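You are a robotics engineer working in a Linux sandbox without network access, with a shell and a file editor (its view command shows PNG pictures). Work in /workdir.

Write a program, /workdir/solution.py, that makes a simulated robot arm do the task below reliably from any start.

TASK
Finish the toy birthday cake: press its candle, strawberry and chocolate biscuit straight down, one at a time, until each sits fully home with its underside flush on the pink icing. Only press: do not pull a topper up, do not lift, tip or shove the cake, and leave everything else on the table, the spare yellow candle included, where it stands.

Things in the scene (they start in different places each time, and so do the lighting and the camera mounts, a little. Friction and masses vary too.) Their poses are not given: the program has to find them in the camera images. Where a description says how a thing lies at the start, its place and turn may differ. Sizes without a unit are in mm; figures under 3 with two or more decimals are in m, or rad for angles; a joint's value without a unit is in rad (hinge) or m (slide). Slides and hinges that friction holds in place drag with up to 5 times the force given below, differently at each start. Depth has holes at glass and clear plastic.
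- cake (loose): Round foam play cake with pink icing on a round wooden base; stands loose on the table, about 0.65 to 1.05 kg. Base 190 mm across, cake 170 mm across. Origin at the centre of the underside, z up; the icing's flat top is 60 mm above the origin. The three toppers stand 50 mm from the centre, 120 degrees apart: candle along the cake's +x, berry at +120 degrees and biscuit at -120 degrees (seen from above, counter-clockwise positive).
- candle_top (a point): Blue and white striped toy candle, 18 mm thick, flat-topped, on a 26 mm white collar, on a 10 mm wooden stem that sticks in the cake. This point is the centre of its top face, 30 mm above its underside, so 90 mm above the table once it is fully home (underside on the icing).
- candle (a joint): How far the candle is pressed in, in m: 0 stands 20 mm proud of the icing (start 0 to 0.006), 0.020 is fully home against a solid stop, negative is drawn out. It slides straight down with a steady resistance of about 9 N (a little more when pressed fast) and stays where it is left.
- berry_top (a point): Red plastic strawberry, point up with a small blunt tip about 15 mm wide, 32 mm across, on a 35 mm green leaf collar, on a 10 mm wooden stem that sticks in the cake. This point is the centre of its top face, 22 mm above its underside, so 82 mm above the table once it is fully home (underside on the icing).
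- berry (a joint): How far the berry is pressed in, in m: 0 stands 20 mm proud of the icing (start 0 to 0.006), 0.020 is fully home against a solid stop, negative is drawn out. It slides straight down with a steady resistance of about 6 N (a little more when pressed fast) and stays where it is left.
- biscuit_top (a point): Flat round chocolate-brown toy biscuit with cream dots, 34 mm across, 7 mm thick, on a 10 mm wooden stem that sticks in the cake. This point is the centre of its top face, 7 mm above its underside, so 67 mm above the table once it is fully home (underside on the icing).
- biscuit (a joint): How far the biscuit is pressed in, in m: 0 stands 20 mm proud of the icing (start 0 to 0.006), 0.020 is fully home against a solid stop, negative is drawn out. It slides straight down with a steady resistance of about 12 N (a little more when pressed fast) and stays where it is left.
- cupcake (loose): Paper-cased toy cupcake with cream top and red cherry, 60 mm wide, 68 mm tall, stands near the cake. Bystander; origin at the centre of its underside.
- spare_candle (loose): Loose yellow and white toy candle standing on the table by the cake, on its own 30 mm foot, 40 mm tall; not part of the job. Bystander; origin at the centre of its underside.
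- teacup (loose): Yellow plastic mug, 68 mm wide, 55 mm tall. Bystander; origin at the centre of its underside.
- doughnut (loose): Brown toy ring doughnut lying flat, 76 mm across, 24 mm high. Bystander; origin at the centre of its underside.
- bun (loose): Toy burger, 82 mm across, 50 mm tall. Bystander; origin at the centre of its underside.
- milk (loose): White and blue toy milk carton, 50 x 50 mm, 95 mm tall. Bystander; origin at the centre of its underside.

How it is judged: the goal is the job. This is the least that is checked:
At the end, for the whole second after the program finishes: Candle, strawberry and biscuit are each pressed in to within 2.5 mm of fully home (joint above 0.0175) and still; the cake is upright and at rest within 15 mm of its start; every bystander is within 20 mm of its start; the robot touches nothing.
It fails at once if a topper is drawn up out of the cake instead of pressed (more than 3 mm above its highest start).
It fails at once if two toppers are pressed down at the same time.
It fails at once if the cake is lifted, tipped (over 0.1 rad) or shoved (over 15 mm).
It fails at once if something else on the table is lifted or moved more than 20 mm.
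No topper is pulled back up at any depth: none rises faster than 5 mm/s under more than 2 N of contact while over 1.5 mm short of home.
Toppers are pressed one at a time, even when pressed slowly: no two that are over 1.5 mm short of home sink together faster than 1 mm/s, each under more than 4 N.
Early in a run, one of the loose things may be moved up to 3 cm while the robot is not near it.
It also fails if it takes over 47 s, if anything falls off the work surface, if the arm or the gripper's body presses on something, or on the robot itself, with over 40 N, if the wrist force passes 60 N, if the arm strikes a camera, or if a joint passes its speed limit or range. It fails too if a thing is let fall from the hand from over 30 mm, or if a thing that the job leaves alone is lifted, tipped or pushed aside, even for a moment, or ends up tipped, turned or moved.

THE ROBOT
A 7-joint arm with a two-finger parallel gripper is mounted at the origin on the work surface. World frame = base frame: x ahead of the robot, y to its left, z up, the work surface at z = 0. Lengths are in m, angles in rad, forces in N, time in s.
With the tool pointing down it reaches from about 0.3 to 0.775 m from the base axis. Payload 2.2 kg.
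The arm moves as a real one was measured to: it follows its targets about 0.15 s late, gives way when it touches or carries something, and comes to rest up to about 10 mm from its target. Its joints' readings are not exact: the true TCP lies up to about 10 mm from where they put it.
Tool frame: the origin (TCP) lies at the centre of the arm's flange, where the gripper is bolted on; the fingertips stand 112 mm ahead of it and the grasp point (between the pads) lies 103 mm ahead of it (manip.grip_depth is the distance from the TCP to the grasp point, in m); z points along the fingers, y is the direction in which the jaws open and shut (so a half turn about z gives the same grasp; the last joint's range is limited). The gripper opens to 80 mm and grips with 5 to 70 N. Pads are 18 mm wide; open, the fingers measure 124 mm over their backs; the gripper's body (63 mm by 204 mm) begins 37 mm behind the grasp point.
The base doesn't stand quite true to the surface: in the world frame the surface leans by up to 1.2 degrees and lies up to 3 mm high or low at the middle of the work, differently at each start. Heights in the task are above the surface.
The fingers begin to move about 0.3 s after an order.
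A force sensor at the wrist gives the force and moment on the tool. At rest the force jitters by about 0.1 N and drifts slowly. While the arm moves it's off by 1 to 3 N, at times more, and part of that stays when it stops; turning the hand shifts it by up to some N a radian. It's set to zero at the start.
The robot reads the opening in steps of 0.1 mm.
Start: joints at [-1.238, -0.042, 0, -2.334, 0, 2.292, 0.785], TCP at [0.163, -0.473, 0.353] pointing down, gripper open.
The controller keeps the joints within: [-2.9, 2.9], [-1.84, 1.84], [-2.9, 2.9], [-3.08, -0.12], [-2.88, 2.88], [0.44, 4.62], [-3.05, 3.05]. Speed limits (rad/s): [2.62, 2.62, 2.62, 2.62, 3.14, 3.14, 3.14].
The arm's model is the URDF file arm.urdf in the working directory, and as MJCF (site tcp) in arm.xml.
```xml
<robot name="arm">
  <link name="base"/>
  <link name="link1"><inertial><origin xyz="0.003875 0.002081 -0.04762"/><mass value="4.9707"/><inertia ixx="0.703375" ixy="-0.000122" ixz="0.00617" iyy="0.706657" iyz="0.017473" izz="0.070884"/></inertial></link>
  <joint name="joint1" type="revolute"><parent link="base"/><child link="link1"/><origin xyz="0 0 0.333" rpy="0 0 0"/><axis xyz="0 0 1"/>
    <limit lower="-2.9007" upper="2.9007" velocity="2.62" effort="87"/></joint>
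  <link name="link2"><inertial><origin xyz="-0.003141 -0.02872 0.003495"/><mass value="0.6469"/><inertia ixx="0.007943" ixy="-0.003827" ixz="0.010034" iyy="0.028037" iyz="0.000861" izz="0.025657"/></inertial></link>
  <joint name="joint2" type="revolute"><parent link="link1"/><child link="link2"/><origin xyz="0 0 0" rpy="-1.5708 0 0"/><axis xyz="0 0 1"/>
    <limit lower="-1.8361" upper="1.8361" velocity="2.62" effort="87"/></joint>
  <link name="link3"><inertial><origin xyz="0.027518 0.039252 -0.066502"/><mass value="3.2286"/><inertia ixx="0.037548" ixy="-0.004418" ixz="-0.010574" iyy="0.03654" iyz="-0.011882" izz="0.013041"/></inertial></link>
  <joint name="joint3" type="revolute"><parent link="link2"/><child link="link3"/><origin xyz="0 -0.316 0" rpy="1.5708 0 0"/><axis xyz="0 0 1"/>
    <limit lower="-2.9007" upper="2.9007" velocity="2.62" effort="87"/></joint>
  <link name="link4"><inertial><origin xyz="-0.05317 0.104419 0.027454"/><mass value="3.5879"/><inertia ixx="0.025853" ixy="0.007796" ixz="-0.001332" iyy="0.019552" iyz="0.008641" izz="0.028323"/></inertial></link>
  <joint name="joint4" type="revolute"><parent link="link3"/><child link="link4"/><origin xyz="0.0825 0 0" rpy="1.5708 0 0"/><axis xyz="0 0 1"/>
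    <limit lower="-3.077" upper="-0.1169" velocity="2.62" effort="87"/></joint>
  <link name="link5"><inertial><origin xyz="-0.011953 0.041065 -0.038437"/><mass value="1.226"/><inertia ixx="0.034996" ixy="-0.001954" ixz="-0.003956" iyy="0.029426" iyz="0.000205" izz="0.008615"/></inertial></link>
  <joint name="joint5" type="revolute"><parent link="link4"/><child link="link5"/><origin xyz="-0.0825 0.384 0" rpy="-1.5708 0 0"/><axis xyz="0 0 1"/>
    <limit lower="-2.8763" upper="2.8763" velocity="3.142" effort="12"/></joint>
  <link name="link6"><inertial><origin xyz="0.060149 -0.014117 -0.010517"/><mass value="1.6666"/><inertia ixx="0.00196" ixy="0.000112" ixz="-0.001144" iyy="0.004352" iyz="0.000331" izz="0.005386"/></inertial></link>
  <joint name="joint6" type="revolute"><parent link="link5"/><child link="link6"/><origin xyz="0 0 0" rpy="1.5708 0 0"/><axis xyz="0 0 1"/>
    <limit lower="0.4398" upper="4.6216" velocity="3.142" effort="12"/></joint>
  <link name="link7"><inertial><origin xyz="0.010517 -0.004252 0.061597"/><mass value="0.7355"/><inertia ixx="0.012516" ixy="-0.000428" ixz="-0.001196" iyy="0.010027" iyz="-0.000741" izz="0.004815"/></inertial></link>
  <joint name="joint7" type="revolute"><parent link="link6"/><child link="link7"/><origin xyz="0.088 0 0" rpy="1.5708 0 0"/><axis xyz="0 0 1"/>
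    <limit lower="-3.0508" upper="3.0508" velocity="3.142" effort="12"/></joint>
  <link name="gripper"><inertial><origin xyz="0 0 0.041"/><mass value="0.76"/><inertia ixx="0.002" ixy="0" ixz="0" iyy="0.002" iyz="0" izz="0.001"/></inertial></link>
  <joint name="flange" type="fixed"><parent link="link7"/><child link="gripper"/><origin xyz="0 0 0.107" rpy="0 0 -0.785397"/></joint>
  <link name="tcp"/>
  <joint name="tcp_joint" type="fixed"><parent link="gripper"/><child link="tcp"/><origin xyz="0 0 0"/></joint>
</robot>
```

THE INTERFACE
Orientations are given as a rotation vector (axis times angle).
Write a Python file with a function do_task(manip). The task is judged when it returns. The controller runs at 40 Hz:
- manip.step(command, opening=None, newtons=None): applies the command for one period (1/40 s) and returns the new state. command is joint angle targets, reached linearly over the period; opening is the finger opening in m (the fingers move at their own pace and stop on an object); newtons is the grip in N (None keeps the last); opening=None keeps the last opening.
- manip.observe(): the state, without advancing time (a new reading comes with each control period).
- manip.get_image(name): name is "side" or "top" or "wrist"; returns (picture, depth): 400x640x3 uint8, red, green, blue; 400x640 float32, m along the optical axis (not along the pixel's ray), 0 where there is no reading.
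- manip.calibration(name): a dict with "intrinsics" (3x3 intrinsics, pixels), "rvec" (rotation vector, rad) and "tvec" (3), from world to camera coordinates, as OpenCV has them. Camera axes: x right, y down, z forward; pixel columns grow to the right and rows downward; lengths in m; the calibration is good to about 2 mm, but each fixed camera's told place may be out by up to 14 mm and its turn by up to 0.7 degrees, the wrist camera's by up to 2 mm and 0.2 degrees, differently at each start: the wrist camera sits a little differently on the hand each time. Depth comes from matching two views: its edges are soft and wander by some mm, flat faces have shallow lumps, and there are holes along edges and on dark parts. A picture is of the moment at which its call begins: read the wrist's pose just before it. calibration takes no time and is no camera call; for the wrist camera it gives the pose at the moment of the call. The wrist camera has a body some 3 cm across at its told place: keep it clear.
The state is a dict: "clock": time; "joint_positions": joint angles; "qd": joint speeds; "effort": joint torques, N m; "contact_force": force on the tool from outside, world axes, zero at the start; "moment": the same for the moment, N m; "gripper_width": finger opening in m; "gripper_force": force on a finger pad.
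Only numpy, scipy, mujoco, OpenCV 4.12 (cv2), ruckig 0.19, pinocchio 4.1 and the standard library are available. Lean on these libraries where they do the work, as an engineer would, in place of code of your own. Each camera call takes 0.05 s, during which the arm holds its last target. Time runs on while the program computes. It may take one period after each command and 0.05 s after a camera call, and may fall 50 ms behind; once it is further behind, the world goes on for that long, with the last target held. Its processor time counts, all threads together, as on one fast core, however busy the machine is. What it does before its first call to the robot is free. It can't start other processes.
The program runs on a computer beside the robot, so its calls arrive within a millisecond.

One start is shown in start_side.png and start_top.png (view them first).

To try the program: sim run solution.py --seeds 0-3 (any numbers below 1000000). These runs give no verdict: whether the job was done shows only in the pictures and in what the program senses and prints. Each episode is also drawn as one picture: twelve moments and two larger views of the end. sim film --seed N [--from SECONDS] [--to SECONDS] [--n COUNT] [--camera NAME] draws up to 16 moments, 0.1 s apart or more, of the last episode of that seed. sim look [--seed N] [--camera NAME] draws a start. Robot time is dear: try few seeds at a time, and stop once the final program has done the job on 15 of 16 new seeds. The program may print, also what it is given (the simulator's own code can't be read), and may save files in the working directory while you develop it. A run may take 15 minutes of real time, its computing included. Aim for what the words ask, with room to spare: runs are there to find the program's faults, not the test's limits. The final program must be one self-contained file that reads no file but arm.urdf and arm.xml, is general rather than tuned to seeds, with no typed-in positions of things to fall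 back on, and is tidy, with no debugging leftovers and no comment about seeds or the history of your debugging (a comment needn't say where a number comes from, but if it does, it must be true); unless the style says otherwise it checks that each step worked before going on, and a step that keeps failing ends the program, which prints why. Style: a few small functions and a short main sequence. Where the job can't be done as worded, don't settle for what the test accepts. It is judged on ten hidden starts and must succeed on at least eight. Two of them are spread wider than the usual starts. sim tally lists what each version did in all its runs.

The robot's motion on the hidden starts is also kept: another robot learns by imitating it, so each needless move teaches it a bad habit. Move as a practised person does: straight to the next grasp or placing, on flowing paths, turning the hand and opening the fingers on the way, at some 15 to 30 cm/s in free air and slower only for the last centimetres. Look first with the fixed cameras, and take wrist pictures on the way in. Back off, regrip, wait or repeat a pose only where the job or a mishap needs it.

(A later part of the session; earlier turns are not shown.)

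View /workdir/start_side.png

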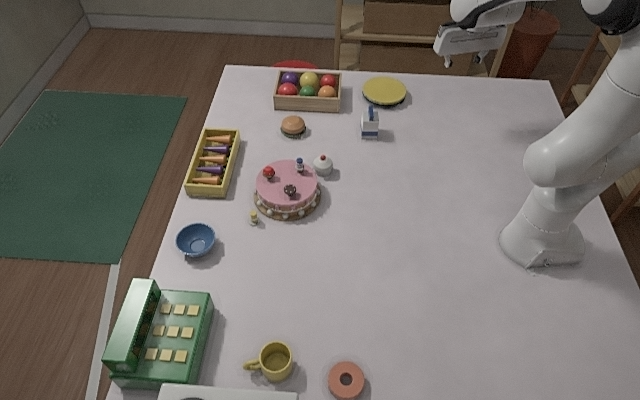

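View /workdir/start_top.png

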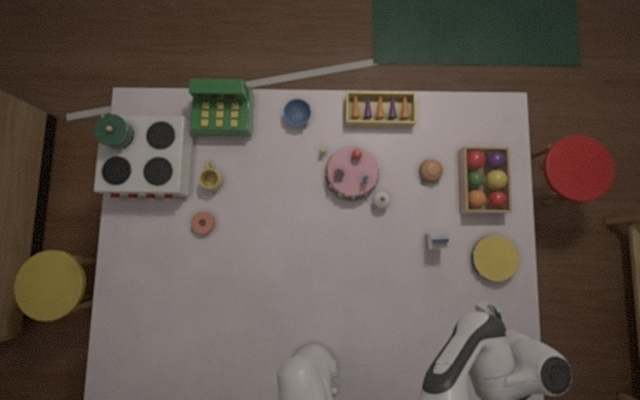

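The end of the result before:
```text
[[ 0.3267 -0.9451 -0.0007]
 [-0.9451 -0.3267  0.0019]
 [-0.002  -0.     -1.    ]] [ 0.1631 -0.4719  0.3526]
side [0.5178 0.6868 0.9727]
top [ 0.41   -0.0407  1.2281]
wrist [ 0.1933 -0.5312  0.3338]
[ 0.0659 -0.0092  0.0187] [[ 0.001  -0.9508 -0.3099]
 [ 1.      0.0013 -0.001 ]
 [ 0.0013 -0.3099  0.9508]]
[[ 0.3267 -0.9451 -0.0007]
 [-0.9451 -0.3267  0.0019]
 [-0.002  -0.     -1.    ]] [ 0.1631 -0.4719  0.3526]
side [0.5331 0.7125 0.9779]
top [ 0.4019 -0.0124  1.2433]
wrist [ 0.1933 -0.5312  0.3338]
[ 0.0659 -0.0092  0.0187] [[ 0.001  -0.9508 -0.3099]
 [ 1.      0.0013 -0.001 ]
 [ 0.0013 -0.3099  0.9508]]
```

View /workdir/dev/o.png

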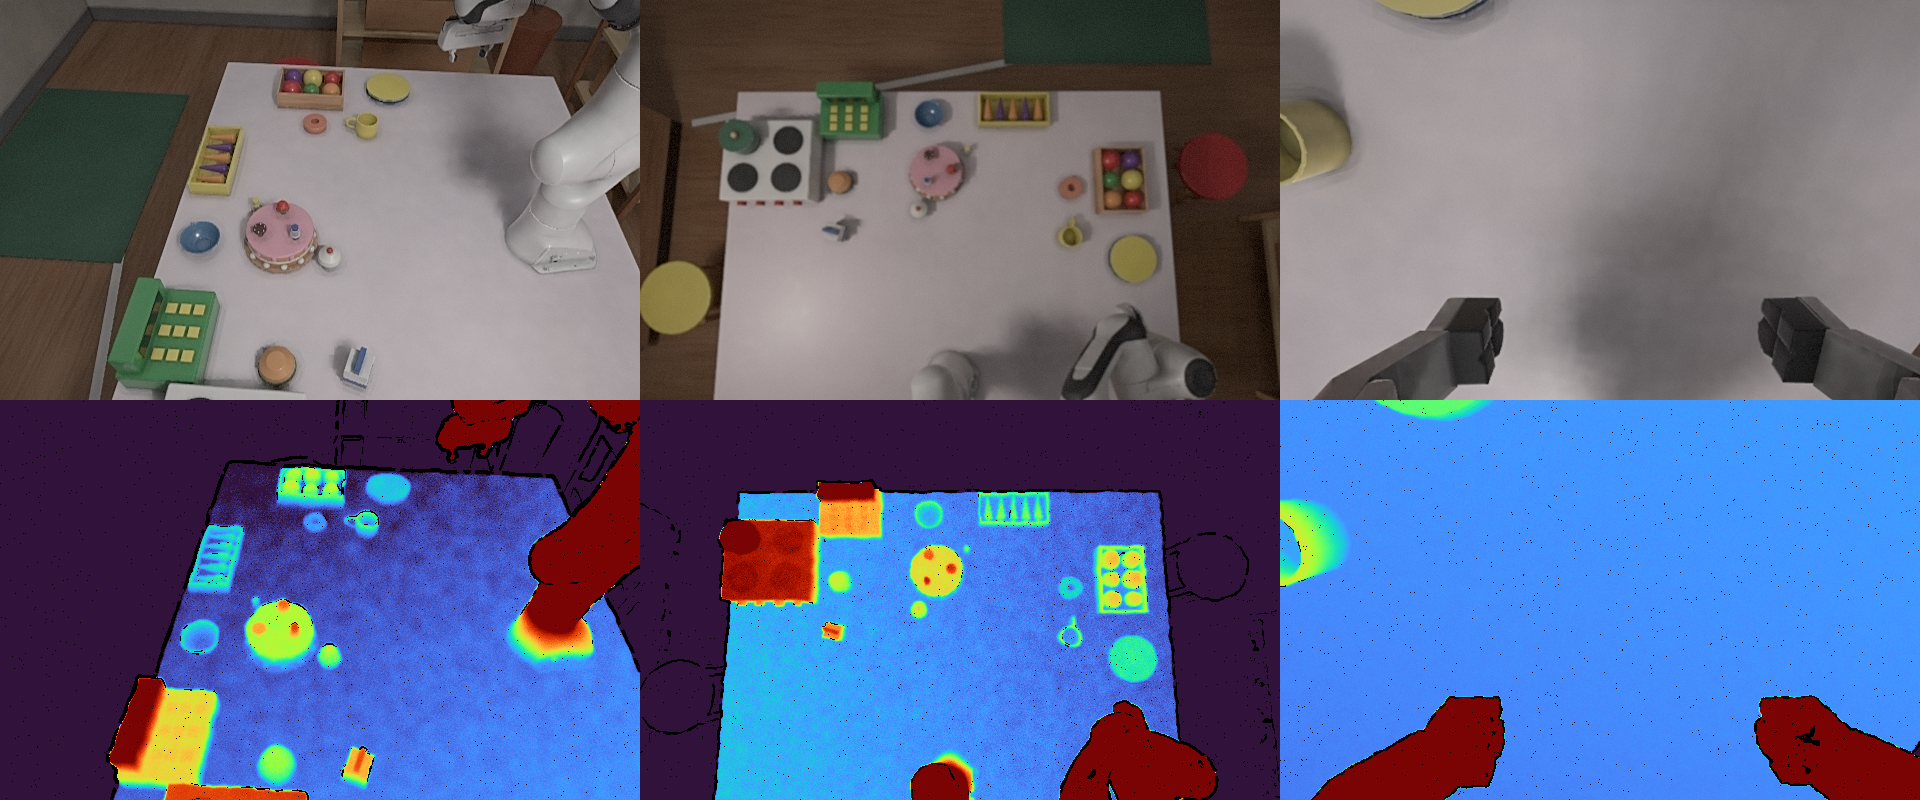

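```bash
cd /workdir; cat > dev/probe.py <<'E'
import numpy as np, pickle, time, cv2, mujoco
from scipy.spatial.transform import Rotation as Rot
m=mujoco.MjModel.from_xml_path('arm.xml');D=mujoco.MjData(m)
def fk(q):
    D.qpos[:]=q;mujoco.mj_kinematics(m,D);mujoco.mj_comPos(m,D)
    R=D.site_xmat[0].reshape(3,3).copy();p=D.site_xpos[0]+.112*R[:,2]
    J=np.zeros((6,7));mujoco.mj_jac(m,D,J[:3],J[3:],p,m.site_bodyid[0]);return p,R,J
def ik(q,p,yaw):
    Rd=Rot.from_euler('xz',[np.pi,yaw]).as_matrix()
    for _ in range(4):
        a,R,J=fk(q);q=q+np.linalg.pinv(J)@np.r_[p-a,Rot.from_matrix(Rd@R.T).as_rotvec()]
    return q
def do_task(manip):
    out={'img':[],'log':[]}
    def snap(n):
        s=manip.observe();c=manip.calibration(n);p,z=manip.get_image(n);out['img'].append((n,p,z,c,s));return p,z,c
    snap('side');p,z,c=snap('top')
    R=cv2.Rodrigues(c['rvec'])[0];o=-R.T@c['tvec'];v,u=np.mgrid[:400,:640];K=c['intrinsics']
    P=np.dstack([(u-K[0,2])/K[0,0]*z,(v-K[1,2])/K[1,1]*z,z])@R+o
    f=p.astype(float)
    k=(f[...,0]>1.15*f[...,1])&(f[...,2]>f[...,1])&(P[...,2]>.03)&(P[...,2]<.1)&(z>0)
    n,l,st,_=cv2.connectedComponentsWithStats(k.astype('u1'));C=P[l==1+st[1:,4].argmax()].mean(0);print(C)
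    q=manip.observe()['joint_positions'];cur=fk(q)[0]
    def go(g,T,snaps=()):
        nonlocal q,cur
        N=int(T*40)
        for i in range(1,N+1):
            t=i/N;x=cur+(g-cur)*(10*t**3-15*t**4+6*t**5)
            q=ik(q,x,np.arctan2(x[1],x[0]));s=manip.step(q,0.,40);out['log'].append((q,x,s))
            if i in snaps:snap('wrist')
        cur=g
    g=np.r_[C[:2],.19];go(g,3.5,(85,100));go(g,.8);snap('wrist')
    g=np.r_[C[:2],.14];go(g,.8);go(g,.6);snap('wrist')
    g=np.r_[C[:2]+[-.04,.03],.14];go(g,.8);go(g,.6);snap('wrist')
    pickle.dump(out,open(f'/workdir/dev/probe_{time.time_ns()}.pkl','wb'))
E
sim run dev/probe.py --seeds 0-2
cat > dev/b.py <<'E'
import pickle,glob,cv2,numpy as np,sys
sys.path.insert(0,'dev');from probe import fk
np.set_printoptions(precision=4,suppress=True,linewidth=200)
rows=[]
for f in sorted(glob.glob('dev/probe_*.pkl')):
    d=pickle.load(open(f,'rb'));r=[]
    for n,p,z,c,s in [d['img'][i] for i in (2,4,5)]:
        R=cv2.Rodrigues(c['rvec'])[0];o=-R.T@c['tvec']
        v,u=np.mgrid[:400,:640];K=c['intrinsics']
        P=np.dstack([(u-K[0,2])/K[0,0]*z,(v-K[1,2])/K[1,1]*z,z])@R+o
        h=cv2.applyColorMap(np.clip((P[...,2]-.03)/.1*255,0,255).astype('u1'),cv2.COLORMAP_TURBO);h[z==0]=0
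        r.append(np.vstack([p[...,::-1],h]))
    rows.append(np.hstack(r))
    for q,x,s in d['log'][::14]:print(round(s['clock'],2),x,(fk(s['joint_positions'])[0]-x)*1e3,s['contact_force'].round(1),s['joint_positions']-q,round(s['gripper_width'],4))
cv2.imwrite('dev/o.png',np.vstack(rows[:2]))
E
python dev/b.py
```

View /workdir/dev/o.png

```text
seed 0: ran (8.75 s)
  peaks (forces smoothed over 0.04 s; joint_speed as a share of its limit): {'wrist_N': 2.18, 'joint_speed': 0.24}
  printed:
    [0.66206948 0.04522721 0.06431714]
seed 1: ran (8.75 s)
  peaks (forces smoothed over 0.04 s; joint_speed as a share of its limit): {'wrist_N': 2.02, 'joint_speed': 0.17}
  printed:
    [0.52693604 0.02611298 0.05841335]
seed 2: ran (8.75 s)
  peaks (forces smoothed over 0.04 s; joint_speed as a share of its limit): {'wrist_N': 2.17, 'joint_speed': 0.18}
  printed:
    [0.56290062 0.03715851 0.07174451]
seed 0 drawn, picture: /workdir/pics/film_5_0.png
seed 1 drawn, picture: /workdir/pics/film_5_1.png
seed 2 drawn, picture: /workdir/pics/film_5_2.png
3 run
0.12 [ 0.1631 -0.4717  0.2406] [-0.0012 -0.0045  0.0033] [ 0.1 -0.1  0.1] [-0.      0.001  -0.      0.0017 -0.     -0.0028  0.    ] 0.0805
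0.47 [ 0.1683 -0.4663  0.2401] [-4.7404 -3.9526 -0.7214] [-0.2 -0.5 -0.5] [-0.0067  0.0095 -0.0049  0.0105 -0.0005 -0.006   0.0003] 0.0764
0.82 [ 0.1948 -0.4388  0.2374] [-13.3982 -17.8755  -3.8863] [-1.5 -0.8  0. ] [-0.0241  0.0472 -0.0152  0.0489 -0.0052 -0.0208  0.0039] 0.0423
1.18 [ 0.2492 -0.3824  0.2319] [-23.6452 -29.4408  -2.6091] [-0.9 -1.2  0.1] [-0.0437  0.0596 -0.0309  0.0675 -0.024  -0.0435  0.0185] 0.0074
1.52 [ 0.3277 -0.3012  0.2239] [-31.0351 -35.7102  -1.0393] [-2.7  0.9  0.5] [-0.0602  0.0318 -0.0443  0.0383 -0.0313 -0.0429  0.043 ] 0.0004
1.88 [ 0.4192 -0.2063  0.2146] [-39.9505 -34.9069   4.1867] [-1.8 -0.6  0.3] [-0.054  -0.0505 -0.0508 -0.0388 -0.0035 -0.0293  0.0373] 0.0004
2.23 [ 0.5098 -0.1125  0.2054] [-45.5817 -29.1329   8.9498] [-4.5 -1.2  0.8] [-0.0477 -0.1307 -0.0333 -0.1198  0.09    0.0072 -0.0384] 0.0004
2.62 [ 0.5853 -0.0342  0.1978] [-37.3832 -26.5225   6.9745] [-3.3 -2.3 -0.2] [-0.0682 -0.1316 -0.001  -0.1514  0.0947  0.0701 -0.0561] 0.0004
3.02 [0.6358 0.018  0.1927] [-25.0732 -16.3583   4.0122] [-4.1 -3.7  1.8] [-0.06   -0.0963  0.0101 -0.1343  0.0589  0.0836 -0.0346] 0.0004
3.38 [0.6586 0.0416 0.1904] [-12.5719  -2.4798   1.5777] [-4.5 -2.3 -0.6] [-0.0355 -0.0498  0.0149 -0.0815  0.0317  0.0598 -0.0194] 0.0004
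3.73 [0.6621 0.0452 0.19  ] [-3.9598  2.0636 -0.2629] [-4.7 -2.1 -0.3] [-0.0213 -0.0161  0.0148 -0.0359  0.0193  0.0364 -0.0198] 0.0004
4.08 [0.6621 0.0452 0.19  ] [-3.3596  1.7398 -0.0566] [-4.6 -2.  -0.1] [-0.0203 -0.0139  0.0142 -0.0312  0.0184  0.032  -0.0198] 0.0004
4.42 [0.6621 0.0452 0.19  ] [-3.3752  1.7312 -0.0639] [-4.5 -1.9 -0.1] [-0.0203 -0.0139  0.0142 -0.0312  0.0184  0.0319 -0.0198] 0.0004
4.83 [0.6621 0.0452 0.1787] [-3.5759  1.5838 10.1294] [-4.3 -2.  -0.1] [-0.0241 -0.0282  0.0203 -0.0253  0.0273  0.0116 -0.0257] 0.0004
5.17 [0.6621 0.0452 0.1437] [-8.3555 -0.0238 13.5417] [-4.9 -3.9 -0.9] [-0.0247 -0.031   0.0248 -0.0138  0.0318 -0.038  -0.03  ] 0.0004
5.53 [0.6621 0.0452 0.14  ] [-7.0633  0.5643 -1.2723] [-4.5 -2.5  0.3] [-0.0181 -0.0034  0.0163 -0.012   0.0176 -0.0141 -0.0218] 0.0004
5.88 [0.6621 0.0452 0.14  ] [-6.0824  0.7661 -0.3025] [-4.4 -2.2 -0. ] [-0.0174 -0.0034  0.0163 -0.0096  0.0176 -0.0141 -0.0218] 0.0004
6.28 [0.653 0.052 0.14 ] [ 2.8748 -5.2517 -0.3131] [-4.5 -2.4 -0. ] [-0.0132  0.0187  0.008   0.0295  0.0165 -0.0303 -0.0246] 0.0004
6.62 [0.625 0.073 0.14 ] [14.0584 -4.0604 -7.5824] [-4.9 -1.9 -0.1] [ 0.0035  0.0652 -0.0027  0.0856  0.0116 -0.0532 -0.0219] 0.0004
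6.97 [0.6221 0.0752 0.14  ] [ 0.7286  2.6669 -3.4526] [-4.7 -2.1  0.4] [ 0.0041  0.022   0.003   0.0278  0.011  -0.0333 -0.0176] 0.0004
7.33 [0.6221 0.0752 0.14  ] [ 0.3821  2.745  -3.6768] [-4.3 -2.1 -0. ] [ 0.0038  0.0211  0.003   0.0254  0.011  -0.0307 -0.0176] 0.0004
0.12 [ 0.163  -0.4717  0.2406] [-0.0048 -0.0049  0.0019] [ 0.   0.2 -0. ] [-0.      0.001  -0.      0.0017  0.     -0.0028  0.    ] 0.0805
0.47 [ 0.1668 -0.4665  0.2401] [-3.6019 -3.8134 -0.7556] [0.  0.4 0.3] [-0.0053  0.0103 -0.004   0.0114 -0.0004 -0.0061  0.0003] 0.0764
0.82 [ 0.1862 -0.44    0.2374] [ -9.6093 -17.6662  -4.1874] [-0.3 -0.3 -0.6] [-0.0202  0.0523 -0.0115  0.0542 -0.0044 -0.0218  0.0033] 0.0423
1.18 [ 0.2259 -0.3857  0.2319] [-17.042  -29.0904  -2.8506] [-1.6 -0.3 -1.8] [-0.0374  0.0738 -0.0242  0.0822 -0.0233 -0.046   0.0175] 0.0074
1.52 [ 0.2831 -0.3075  0.2239] [-21.8346 -36.0542  -1.8235] [0.8 0.5 0.4] [-0.059   0.0669 -0.0347  0.0718 -0.0416 -0.0474  0.0509] 0.0004
1.88 [ 0.3499 -0.2161  0.2146] [-24.9474 -37.0582  -0.3455] [1.2 2.5 2.3] [-0.0671  0.0242 -0.0424  0.0285 -0.0407 -0.0425  0.0684] 0.0004
2.23 [ 0.4159 -0.1258  0.2054] [-30.9712 -32.4422   4.6738] [ 4.   3.6 -0.6] [-0.0447 -0.057  -0.0445 -0.0407 -0.0081 -0.0316  0.0459] 0.0004
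2.62 [ 0.471  -0.0504  0.1978] [-30.1184 -26.4341   6.3868] [1.3 3.4 1.7] [-0.0278 -0.095  -0.0334 -0.0772  0.065  -0.0112 -0.0192] 0.0004
3.02 [ 0.5078 -0.0001  0.1927] [-21.4899 -17.6963   4.2667] [1.4 1.8 0. ] [-0.0261 -0.0764 -0.011  -0.0677  0.0711  0.0036 -0.0503] 0.0004
3.38 [0.5244 0.0227 0.1904] [-10.6026  -5.7025   1.5235] [ 0.8  3.1 -0.5] [-0.0141 -0.0402  0.0007 -0.0418  0.043   0.0161 -0.0333] 0.0004
3.73 [0.5269 0.0261 0.19  ] [-3.6117 -0.8088 -0.6073] [ 1.3  3.5 -0.6] [-0.0057 -0.014   0.001  -0.0205  0.0243  0.0184 -0.0263] 0.0004
4.08 [0.5269 0.0261 0.19  ] [-3.1685 -0.7736 -0.585 ] [ 0.8  3.4 -0.5] [-0.0056 -0.0129  0.001  -0.0192  0.0229  0.0184 -0.0262] 0.0004
4.42 [0.5269 0.0261 0.19  ] [-3.1695 -0.7749 -0.587 ] [ 0.8  3.3 -0.3] [-0.0056 -0.0129  0.001  -0.0192  0.0229  0.0184 -0.0262] 0.0004
4.83 [0.5269 0.0261 0.1787] [-3.3698 -0.8735  9.8823] [1.1 3.6 0.2] [-0.011  -0.0361  0.0081 -0.0134  0.0437 -0.0071 -0.0412] 0.0004
5.17 [0.5269 0.0261 0.1437] [-6.8661 -0.2373 16.1459] [0.6 2.4 0.1] [-0.0305 -0.047   0.0339 -0.0049  0.0574 -0.0545 -0.0501] 0.0004
5.53 [0.5269 0.0261 0.14  ] [-5.6377  0.254  -1.8248] [1.3 3.  0.2] [-0.0217  0.0005  0.0198 -0.0044  0.0215 -0.0173 -0.0261] 0.0004
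5.88 [0.5269 0.0261 0.14  ] [-4.8879  0.9708 -1.2381] [ 0.6  2.9 -0. ] [-0.0202  0.0005  0.0198 -0.0028  0.0213 -0.0172 -0.0249] 0.0004
6.28 [0.5179 0.0329 0.14  ] [ 4.0813 -5.193  -1.2545] [0.7 2.8 0.4] [-0.0182  0.0225  0.007   0.0281  0.0096 -0.0291 -0.0173] 0.0004
6.62 [0.4899 0.0539 0.14  ] [13.7725 -5.9614 -8.6298] [ 1.6  3.5 -0.7] [-0.0047  0.0726 -0.0123  0.0689 -0.0357 -0.0428  0.0135] 0.0004
6.97 [0.4869 0.0561 0.14  ] [ 0.8306 -0.2703 -4.4931] [0.7 3.7 0.3] [-0.0039  0.0256  0.0036  0.0213 -0.0278 -0.0276  0.0175] 0.0004
7.33 [0.4869 0.0561 0.14  ] [ 0.6759 -0.3005 -4.3401] [1.1 3.1 0. ] [-0.0039  0.0243  0.0036  0.0199 -0.0273 -0.0261  0.0175] 0.0004
0.12 [ 0.1631 -0.4717  0.2406] [-0.0026 -0.0019  0.0014] [-0.2  0.2  0.2] [-0.      0.001  -0.      0.0017 -0.     -0.0028  0.    ] 0.0805
0.47 [ 0.1672 -0.4664  0.2401] [-3.9062 -3.9043 -0.7546] [ 0.2  0.2 -0. ] [-0.0057  0.0102 -0.0043  0.0113 -0.0004 -0.0061  0.0003] 0.0764
0.82 [ 0.1885 -0.4393  0.2374] [-10.5954 -17.9424  -4.1622] [ 0.3 -0.5  0.8] [-0.0213  0.0517 -0.0126  0.0536 -0.0047 -0.0217  0.0035] 0.0423
1.18 [ 0.2321 -0.3838  0.2319] [-18.7896 -29.5377  -2.7963] [-1.4 -1.1 -0.2] [-0.0395  0.0711 -0.0261  0.0795 -0.0242 -0.0456  0.0183] 0.0074
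1.52 [ 0.295  -0.3038  0.2239] [-24.172  -36.3823  -1.6513] [ 1.1  0.2 -2.5] [-0.0604  0.0588 -0.0375  0.0642 -0.0403 -0.0467  0.0511] 0.0004
1.88 [ 0.3683 -0.2104  0.2146] [-27.8911 -37.2528   0.0771] [ 0.3 -0.7  1.1] [-0.0636  0.0096 -0.046   0.015  -0.0337 -0.0406  0.0646] 0.0004
2.23 [ 0.4409 -0.1181  0.2054] [-35.8542 -31.8657   6.2138] [-0.2  2.6 -1.1] [-0.0393 -0.0831 -0.0449 -0.0653  0.0136 -0.023   0.0309] 0.0004
2.62 [ 0.5014 -0.0411  0.1978] [-33.0803 -27.2298   6.7946] [-0.1  0.1  0.1] [-0.0354 -0.1082 -0.0269 -0.0938  0.0868  0.0004 -0.0465] 0.0004
3.02 [0.5419 0.0104 0.1927] [-21.9581 -17.7869   4.1287] [ 0.2  0.1 -0.2] [-0.0365 -0.0826 -0.0028 -0.0846  0.0728  0.0296 -0.0509] 0.0004
3.38 [0.5601 0.0336 0.1904] [-9.3835 -4.8711  0.8276] [-0.4  0.8  0.8] [-0.0189 -0.0419  0.0029 -0.0554  0.0413  0.0461 -0.0315] 0.0004
3.73 [0.5629 0.0372 0.19  ] [-2.6843  0.1052 -0.6979] [-0.5  0.8  0.3] [-0.0085 -0.0152  0.0026 -0.0269  0.0238  0.0343 -0.0253] 0.0004
4.08 [0.5629 0.0372 0.19  ] [-2.3768  0.0352 -0.6445] [-0.2  0.8  0.3] [-0.0082 -0.0138  0.0026 -0.0246  0.0224  0.0319 -0.0253] 0.0004
4.42 [0.5629 0.0372 0.19  ] [-2.385   0.0373 -0.6475] [-0.5  0.8  0.6] [-0.0082 -0.0138  0.0026 -0.0246  0.0224  0.0319 -0.0253] 0.0004
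4.83 [0.5629 0.0372 0.1787] [-2.5807 -0.0428  9.7446] [0.1 1.5 0.4] [-0.0151 -0.034   0.0113 -0.0192  0.0395  0.0086 -0.0373] 0.0004
5.17 [0.5629 0.0372 0.1437] [-7.5479 -0.3005 15.3372] [-0.4  0.5 -0.8] [-0.0315 -0.0416  0.0332 -0.0092  0.0488 -0.0465 -0.0435] 0.0004
5.53 [0.5629 0.0372 0.14  ] [-6.4653  0.3265 -1.6134] [-1.   1.  -0.3] [-0.0209 -0.0015  0.0191 -0.008   0.0206 -0.0155 -0.0249] 0.0004
5.88 [0.5629 0.0372 0.14  ] [-5.2506  0.8338 -0.6082] [-0.2  1.   0.3] [-0.0197 -0.0015  0.019  -0.0054  0.0206 -0.0155 -0.0242] 0.0004
6.28 [0.5539 0.0439 0.14  ] [ 3.7064 -5.2748 -0.6233] [ 0.1 -0.1  0. ] [-0.017   0.0193  0.0076  0.0266  0.0135 -0.0283 -0.0206] 0.0004
6.62 [0.5258 0.065  0.14  ] [13.624  -5.2887 -8.2282] [-0.7  0.2 -0.5] [-0.0019  0.0674 -0.0092  0.0705 -0.0137 -0.0455 -0.0042] 0.0004
6.97 [0.5229 0.0672 0.14  ] [ 0.9814  0.0272 -4.3791] [-0.6  0.9  0.1] [-0.0016  0.0244  0.0034  0.0224 -0.0171 -0.0288 -0.0019] 0.0004
7.33 [0.5229 0.0672 0.14  ] [ 0.8215  0.0459 -4.2869] [-0.5  1.   0.1] [-0.0016  0.0233  0.0034  0.021  -0.0171 -0.0273 -0.0019] 0.0004
```

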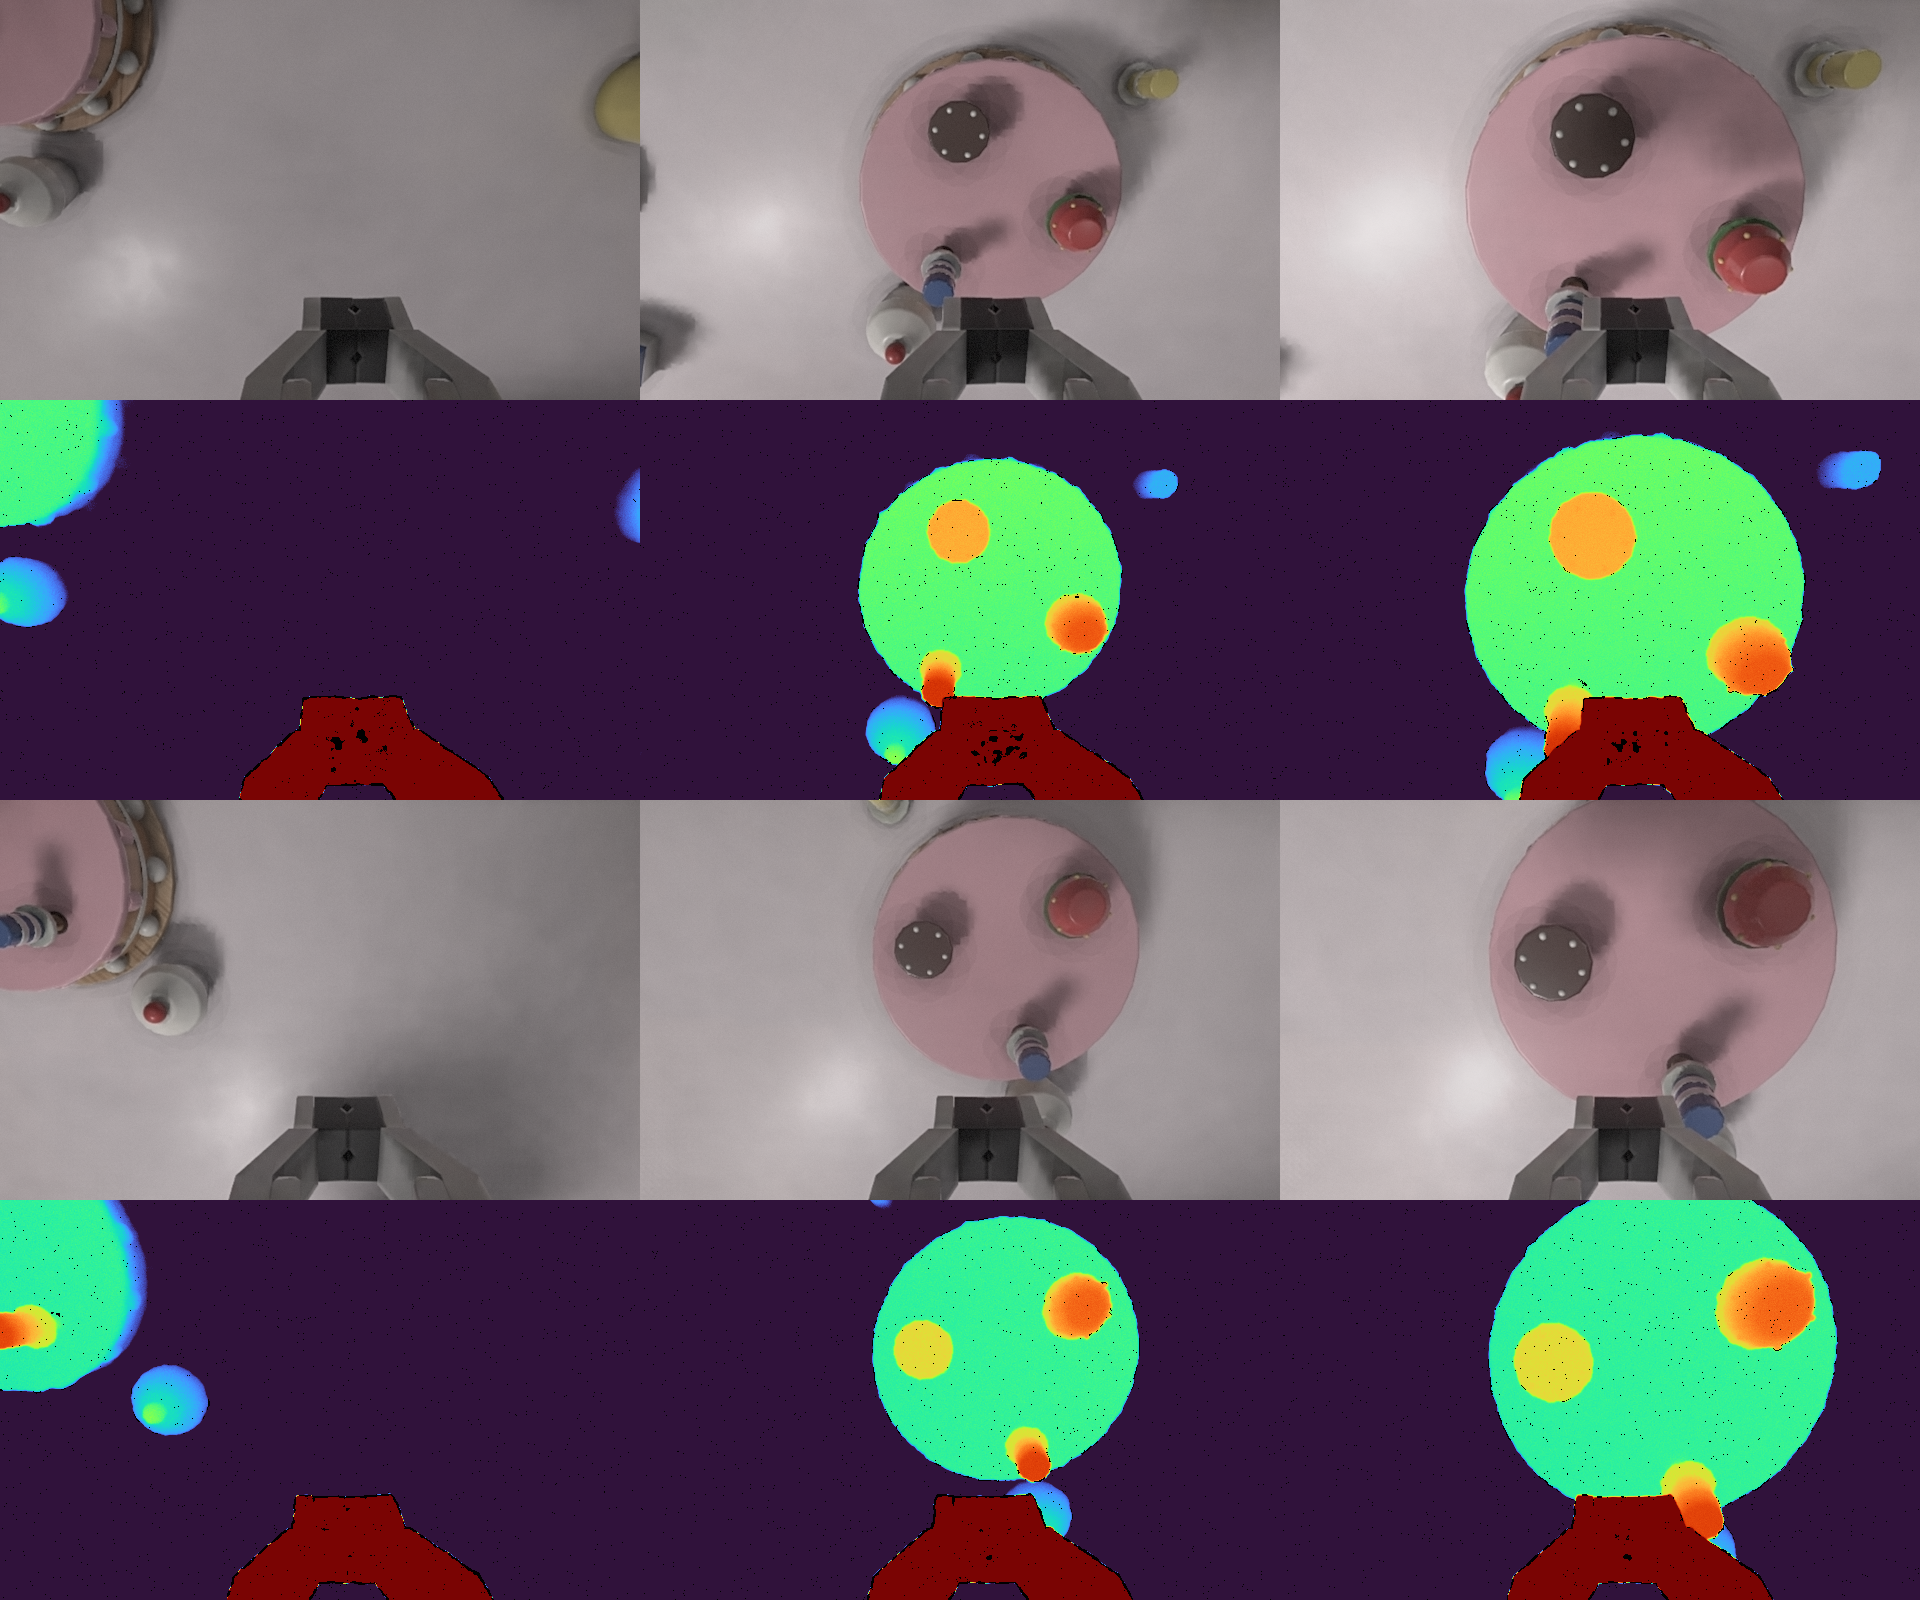

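```bash
cd /workdir; cat > solution.py <<'E'
"""Press the candle, strawberry and biscuit of the toy cake home with the shut fingertips."""
import os
from collections import deque, namedtuple

import cv2
import mujoco
import numpy as np
from ruckig import InputParameter, OutputParameter, Result, Ruckig, Synchronization
from scipy.spatial.transform import Rotation

# Per topper: bearing on the cake, top face above its underside, radius of the top face.
# They are pressed tallest first, which keeps the gripper's body well above the others.
Topper = namedtuple("Topper", "bearing height radius")
TOPPERS = {
    "candle": Topper(0.0, 0.030, 0.009),
    "berry": Topper(2 * np.pi / 3, 0.022, 0.0075),
    "biscuit": Topper(-2 * np.pi / 3, 0.007, 0.017),
}
RING = 0.050            # cake centre to topper
ICING_HEIGHT = 0.060
STROKE = 0.020          # the most a topper stands proud
HOME_GAP = 0.0015       # a topper seen less proud than this is home

DT = 1 / 40
LAG_STEPS = 6           # the arm follows its targets this many periods late
TIP = 0.112             # flange to fingertips
GRIP = 40.0
FREE_SPEED, NEAR_SPEED, PRESS_SPEED = 0.28, 0.16, 0.04
FORCE_LIMIT = 50.0
UP = np.array([0.0, 0.0, 1.0])

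# centre: of the icing; home: each top face once pressed; proud: of the toppers that were seen.
Cake = namedtuple("Cake", "centre home proud")


class TaskError(Exception):
    """A step that failed for good."""


# ---------------------------------------------------------------- seeing

def take_cloud(manip, camera):
    """Colours, world points (NaN where there is no depth) and the area each pixel covers."""
    calib = manip.calibration(camera)
    picture, depth = manip.get_image(camera)
    k, rot = calib["intrinsics"], cv2.Rodrigues(np.asarray(calib["rvec"], float))[0]
    depth = np.where(depth > 0, depth, np.nan)
    v, u = np.ogrid[:depth.shape[0], :depth.shape[1]]
    local = np.dstack([(u - k[0, 2]) / k[0, 0] * depth, (v - k[1, 2]) / k[1, 1] * depth, depth])
    return picture.astype(np.float32), (local - calib["tvec"]) @ rot, (depth / k[0, 0]) ** 2


def blobs(mask, min_pixels):
    """Connected parts of a mask, largest first."""
    _, labels, stats, _ = cv2.connectedComponentsWithStats(mask.astype(np.uint8))
    sizes = stats[1:, cv2.CC_STAT_AREA]
    return [labels == i + 1 for i in np.argsort(-sizes) if sizes[i] >= min_pixels]


def find_icing(colours, points):
    """The icing's plane (z = plane @ [x, y, 1]) and the points on it, or None."""
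    red, green, blue = colours.transpose(2, 0, 1)
    pink = (red > 1.12 * green) & (red < 1.7 * green) & (blue > 0.97 * green)
    parts = blobs(pink & (np.abs(points[..., 2] - ICING_HEIGHT) < 0.035), 400)
    if not parts:
        return None
    icing = points[parts[0]]
    icing = icing[::1 + len(icing) // 4000]
    design = np.c_[icing[:, :2], np.ones(len(icing))]
    plane = np.array([0.0, 0.0, np.median(icing[:, 2])])
    for _ in range(3):
        miss = np.abs(design @ plane - icing[:, 2])
        flat = miss < 3 * np.median(miss)
        plane = np.linalg.lstsq(design[flat], icing[flat, 2], rcond=None)[0]
    return plane, icing[flat]


def name_by_colour(red, green, blue):
    if blue > red:
        return "candle"
    return "berry" if red > 1.55 * green else "biscuit"
E
cat > dev/c.py <<'E'
import pickle,glob,cv2,numpy as np,sys
sys.path.insert(0,'.');from solution import *
np.set_printoptions(precision=4,suppress=True,linewidth=200)
class M:
    def __init__(s,p,z,c):s.a=p,z;s.c=c
    def calibration(s,n):return s.c
    def get_image(s,n):return s.a
for f in sorted(glob.glob('dev/probe_*.pkl')):
    d=pickle.load(open(f,'rb'))
    for n,p,z,c,s in d['img']:
        col,P,A=take_cloud(M(p,z,c),n)
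        r=find_icing(col,P)
        if r is None:print(n,None);continue
        pl,ic=r;cc,rad=cv2.minEnclosingCircle(ic[:,:2].astype('f4'))
        h=P[...,2]-P[...,:2]@pl[:2]-pl[2]
        print(n,s['clock'],pl,np.array(cc),round(rad,4),'icing col',np.median(col[(abs(h)<.002)],0))
        m=(h>.004)&(h<.06)&(np.linalg.norm(P[...,:2]-cc,axis=2)<.075)
        for b in blobs(m,20)[:4]:
            top=np.percentile(h[b],90);t=b&(h>top-.002)
            print('    ',b.sum(),t.sum(),P[t].mean(0),'h %.1f'%(1e3*np.median(h[t])),'r %.1f'%(1e3*np.sqrt(A[t].sum()/np.pi)),np.median(col[t],0))
E
python dev/c.py
```

```text
side 0.0 [-0.0086  0.0059  0.0575] [0.646  0.0415] 0.0878 icing col [163. 128. 135.]
     190 67 [0.6926 0.0695 0.0783] h 26.2 r 11.1 [69. 52. 50.]
     171 25 [0.606  0.0718 0.0975] h 44.6 r 6.7 [ 75.  78. 108.]
     158 33 [ 0.6422 -0.0012  0.0899] h 37.3 r 8.1 [147.  66.  65.]
top 0.05 [-0.0017  0.0034  0.0652] [0.6619 0.0418] 0.0854 icing col [139. 105. 108.]
     140 30 [ 0.6585 -0.008   0.1021] h 37.5 r 9.8 [113.5  51.5  49. ]
     125 35 [0.7037 0.0643 0.0926] h 28.0 r 10.8 [70. 51. 49.]
     77 11 [0.6203 0.0699 0.109 ] h 44.2 r 5.9 [72. 62. 78.]
wrist 2.225 [0.0195 0.0001 0.0584] [0.5985 0.0087] 0.0542 icing col [130. 102. 107.]
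wrist 2.65 [0.0194 0.0007 0.0592] [0.6553 0.0377] 0.0833 icing col [143. 113. 118.]
     3628 1338 [ 0.6541 -0.0123  0.1105] h 38.6 r 10.3 [122.  60.  60.]
     2403 823 [0.6149 0.064  0.117 ] h 45.9 r 8.4 [ 74.  82. 105.]
wrist 4.5 [0.0215 0.0041 0.0576] [0.6592 0.0395] 0.0833 icing col [155. 123. 129.]
     3225 2642 [0.7034 0.0616 0.0992] h 26.2 r 15.3 [70. 59. 56.]
     3000 965 [ 0.6562 -0.0102  0.1102] h 38.6 r 9.4 [136.  68.  68.]
     1800 570 [0.6176 0.0661 0.117 ] h 45.8 r 7.4 [ 69.  80. 109.]
wrist 5.95 [0.0221 0.0054 0.057 ] [0.6586 0.04  ] 0.0834 icing col [163. 129. 135.]
     6027 5227 [0.7028 0.062  0.099 ] h 26.1 r 15.6 [62. 52. 50.]
     5207 1593 [ 0.6562 -0.0094  0.11  ] h 38.7 r 9.0 [147.  73.  72.]
     1981 330 [0.622  0.0697 0.1173] h 45.5 r 4.2 [ 72.  82. 104.]
     30 5 [0.6505 0.0343 0.1246] h 53.2 r 0.5 [153. 126. 131.]
wrist 7.4 [0.0224 0.0066 0.0572] [0.6585 0.0405] 0.0833 icing col [131. 103. 108.]
     8195 7091 [0.7024 0.0632 0.0996] h 26.2 r 16.2 [59. 49. 47.]
     6903 2049 [ 0.6556 -0.0082  0.1105] h 38.7 r 9.2 [101.  51.  51.]
     3272 900 [0.6193 0.068  0.1177] h 45.8 r 6.3 [57. 68. 96.]
side 0.0 [-0.0402 -0.0097  0.0786] [0.5384 0.0068] 0.0845 icing col [176. 140. 148.]
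     170 47 [0.5465 0.0567 0.0791] h 22.8 r 9.5 [80. 64. 61.]
     149 28 [ 0.5743 -0.0229  0.0951] h 39.1 r 7.6 [161.5  74.   74. ]
     129 19 [ 0.4915 -0.0091  0.104 ] h 44.8 r 6.2 [ 78.  77. 108.]
top 0.05 [-0.0308  0.0194  0.0738] [0.5293 0.0262] 0.0837 icing col [145. 110. 113.]
     113 18 [ 0.5639 -0.0068  0.0987] h 42.6 r 7.7 [133.5  61.5  59. ]
     104 25 [0.5372 0.0712 0.0826] h 23.7 r 9.1 [68. 48. 45.]
     80 12 [0.4809 0.0106 0.1071] h 47.0 r 6.2 [81.5 77.  90.5]
wrist 2.225 [-0.0043 -0.0169  0.0687] [ 0.5107 -0.0144] 0.0733 icing col [150. 118. 124.]
     2195 339 [ 0.4943 -0.0164  0.1129] h 46.1 r 5.6 [ 64.  75. 104.]
wrist 2.65 [ 0.0002 -0.0151  0.0676] [0.5444 0.0058] 0.0831 icing col [146. 116. 121.]
     3344 2636 [0.5545 0.0544 0.0901] h 23.2 r 16.0 [61. 49. 46.]
     1915 741 [ 0.4988 -0.0104  0.1143] h 46.5 r 8.0 [ 76.  82. 107.]
wrist 4.5 [ 0.0027 -0.0105  0.0666] [0.5467 0.0087] 0.0831 icing col [154. 122. 128.]
     3712 1317 [ 0.5842 -0.0231  0.1085] h 40.2 r 10.0 [120.  67.  68.]
     2853 2370 [0.5562 0.0572 0.0906] h 23.1 r 15.3 [80. 67. 66.]
     1891 638 [ 0.5004 -0.0073  0.1145] h 46.5 r 7.7 [ 75.  81. 106.]
wrist 5.95 [ 0.0034 -0.0085  0.0658] [0.5463 0.0086] 0.0835 icing col [161. 128. 134.]
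     7328 2672 [ 0.5839 -0.0222  0.1083] h 40.2 r 9.9 [101.  58.  58.]
     5012 4315 [0.5559 0.0578 0.0905] h 23.2 r 15.4 [88. 76. 74.]
     3233 1033 [ 0.5013 -0.0065  0.1144] h 46.5 r 7.3 [ 73.  82. 109.]
     33 7 [0.5167 0.0293 0.1252] h 57.9 r 0.5 [96. 75. 79.]
wrist 7.4 [ 0.0041 -0.0069  0.0659] [0.5459 0.0098] 0.0833 icing col [134. 106. 111.]
     6872 1965 [ 0.5807 -0.0182  0.1085] h 40.1 r 7.7 [88. 45. 44.]
     6593 5694 [0.5552 0.0592 0.091 ] h 23.2 r 15.9 [59. 50. 49.]
     4294 1411 [ 0.4997 -0.0055  0.1145] h 46.5 r 7.8 [ 73.  78. 100.]
side 0.0 [0.0143 0.0188 0.0472] [0.5687 0.0476] 0.0844 icing col [161. 129. 135.]
     185 56 [0.5758 0.0968 0.081 ] h 23.4 r 10.4 [64.5 50.  46. ]
     159 31 [0.6068 0.0188 0.091 ] h 34.5 r 8.0 [129.  58.  58.]
     117 19 [0.521  0.0303 0.1006] h 45.9 r 6.2 [58. 63. 87.]
top 0.05 [0.0071 0.0172 0.0673] [0.5646 0.0369] 0.0839 icing col [140. 105. 109.]
     112 26 [0.6034 0.0083 0.1076] h 35.4 r 9.3 [108.   53.   51.5]
     110 28 [0.5721 0.0853 0.0976] h 24.6 r 9.7 [65.5 48.  45. ]
     67 10 [0.5173 0.0171 0.1177] h 46.9 r 5.6 [64. 55. 68.]
wrist 2.225 [ 0.017  -0.0043  0.056 ] [0.5273 0.0085] 0.0743 icing col [158. 130. 133.]
     1787 284 [0.5061 0.0049 0.1084] h 43.5 r 5.3 [58.5 55.  62. ]
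wrist 2.65 [ 0.0205 -0.0015  0.0555] [0.5559 0.0312] 0.0833 icing col [156. 124. 128.]
     3138 2444 [0.5642 0.0798 0.0898] h 22.8 r 15.9 [135. 128. 126.]
     1860 670 [0.5111 0.0119 0.1143] h 48.4 r 7.9 [71. 77. 99.]
     1589 359 [0.5888 0.0019 0.1023] h 34.8 r 5.4 [109.  55.  54.]
wrist 4.5 [0.0249 0.0026 0.0533] [0.5596 0.0339] 0.0829 icing col [161. 126. 131.]
     3082 1113 [0.5976 0.003  0.1038] h 35.6 r 9.8 [127.  65.  64.]
     2584 2114 [0.5663 0.0824 0.0906] h 22.9 r 15.1 [70. 57. 53.]
     1206 167 [0.5195 0.0161 0.1124] h 45.5 r 4.1 [57. 54. 70.]
wrist 5.95 [0.0253 0.0046 0.0528] [0.5591 0.0343] 0.0834 icing col [170. 133. 138.]
     5637 2020 [0.5975 0.0041 0.1036] h 35.7 r 9.5 [134.  68.  68.]
     4361 3699 [0.5659 0.083  0.0903] h 22.8 r 15.1 [73. 59. 55.]
     39 5 [0.543  0.0252 0.1108] h 44.5 r 0.5 [61. 50. 45.]
     28 6 [0.5361 0.0381 0.1023] h 35.9 r 0.6 [139.  115.  118.5]
wrist 7.4 [0.0257 0.0061 0.0532] [0.5589 0.0352] 0.0833 icing col [167. 130. 136.]
     7746 2621 [0.5969 0.0055 0.1042] h 35.7 r 9.8 [130.  63.  63.]
     5605 4797 [0.5653 0.0843 0.0911] h 22.9 r 15.5 [71. 57. 54.]
     3987 1211 [0.5122 0.0169 0.1148] h 48.4 r 7.7 [44. 48. 63.]
     20 6 [0.5204 0.0667 0.1255] h 58.5 r 0.5 [61. 47. 49.]
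```

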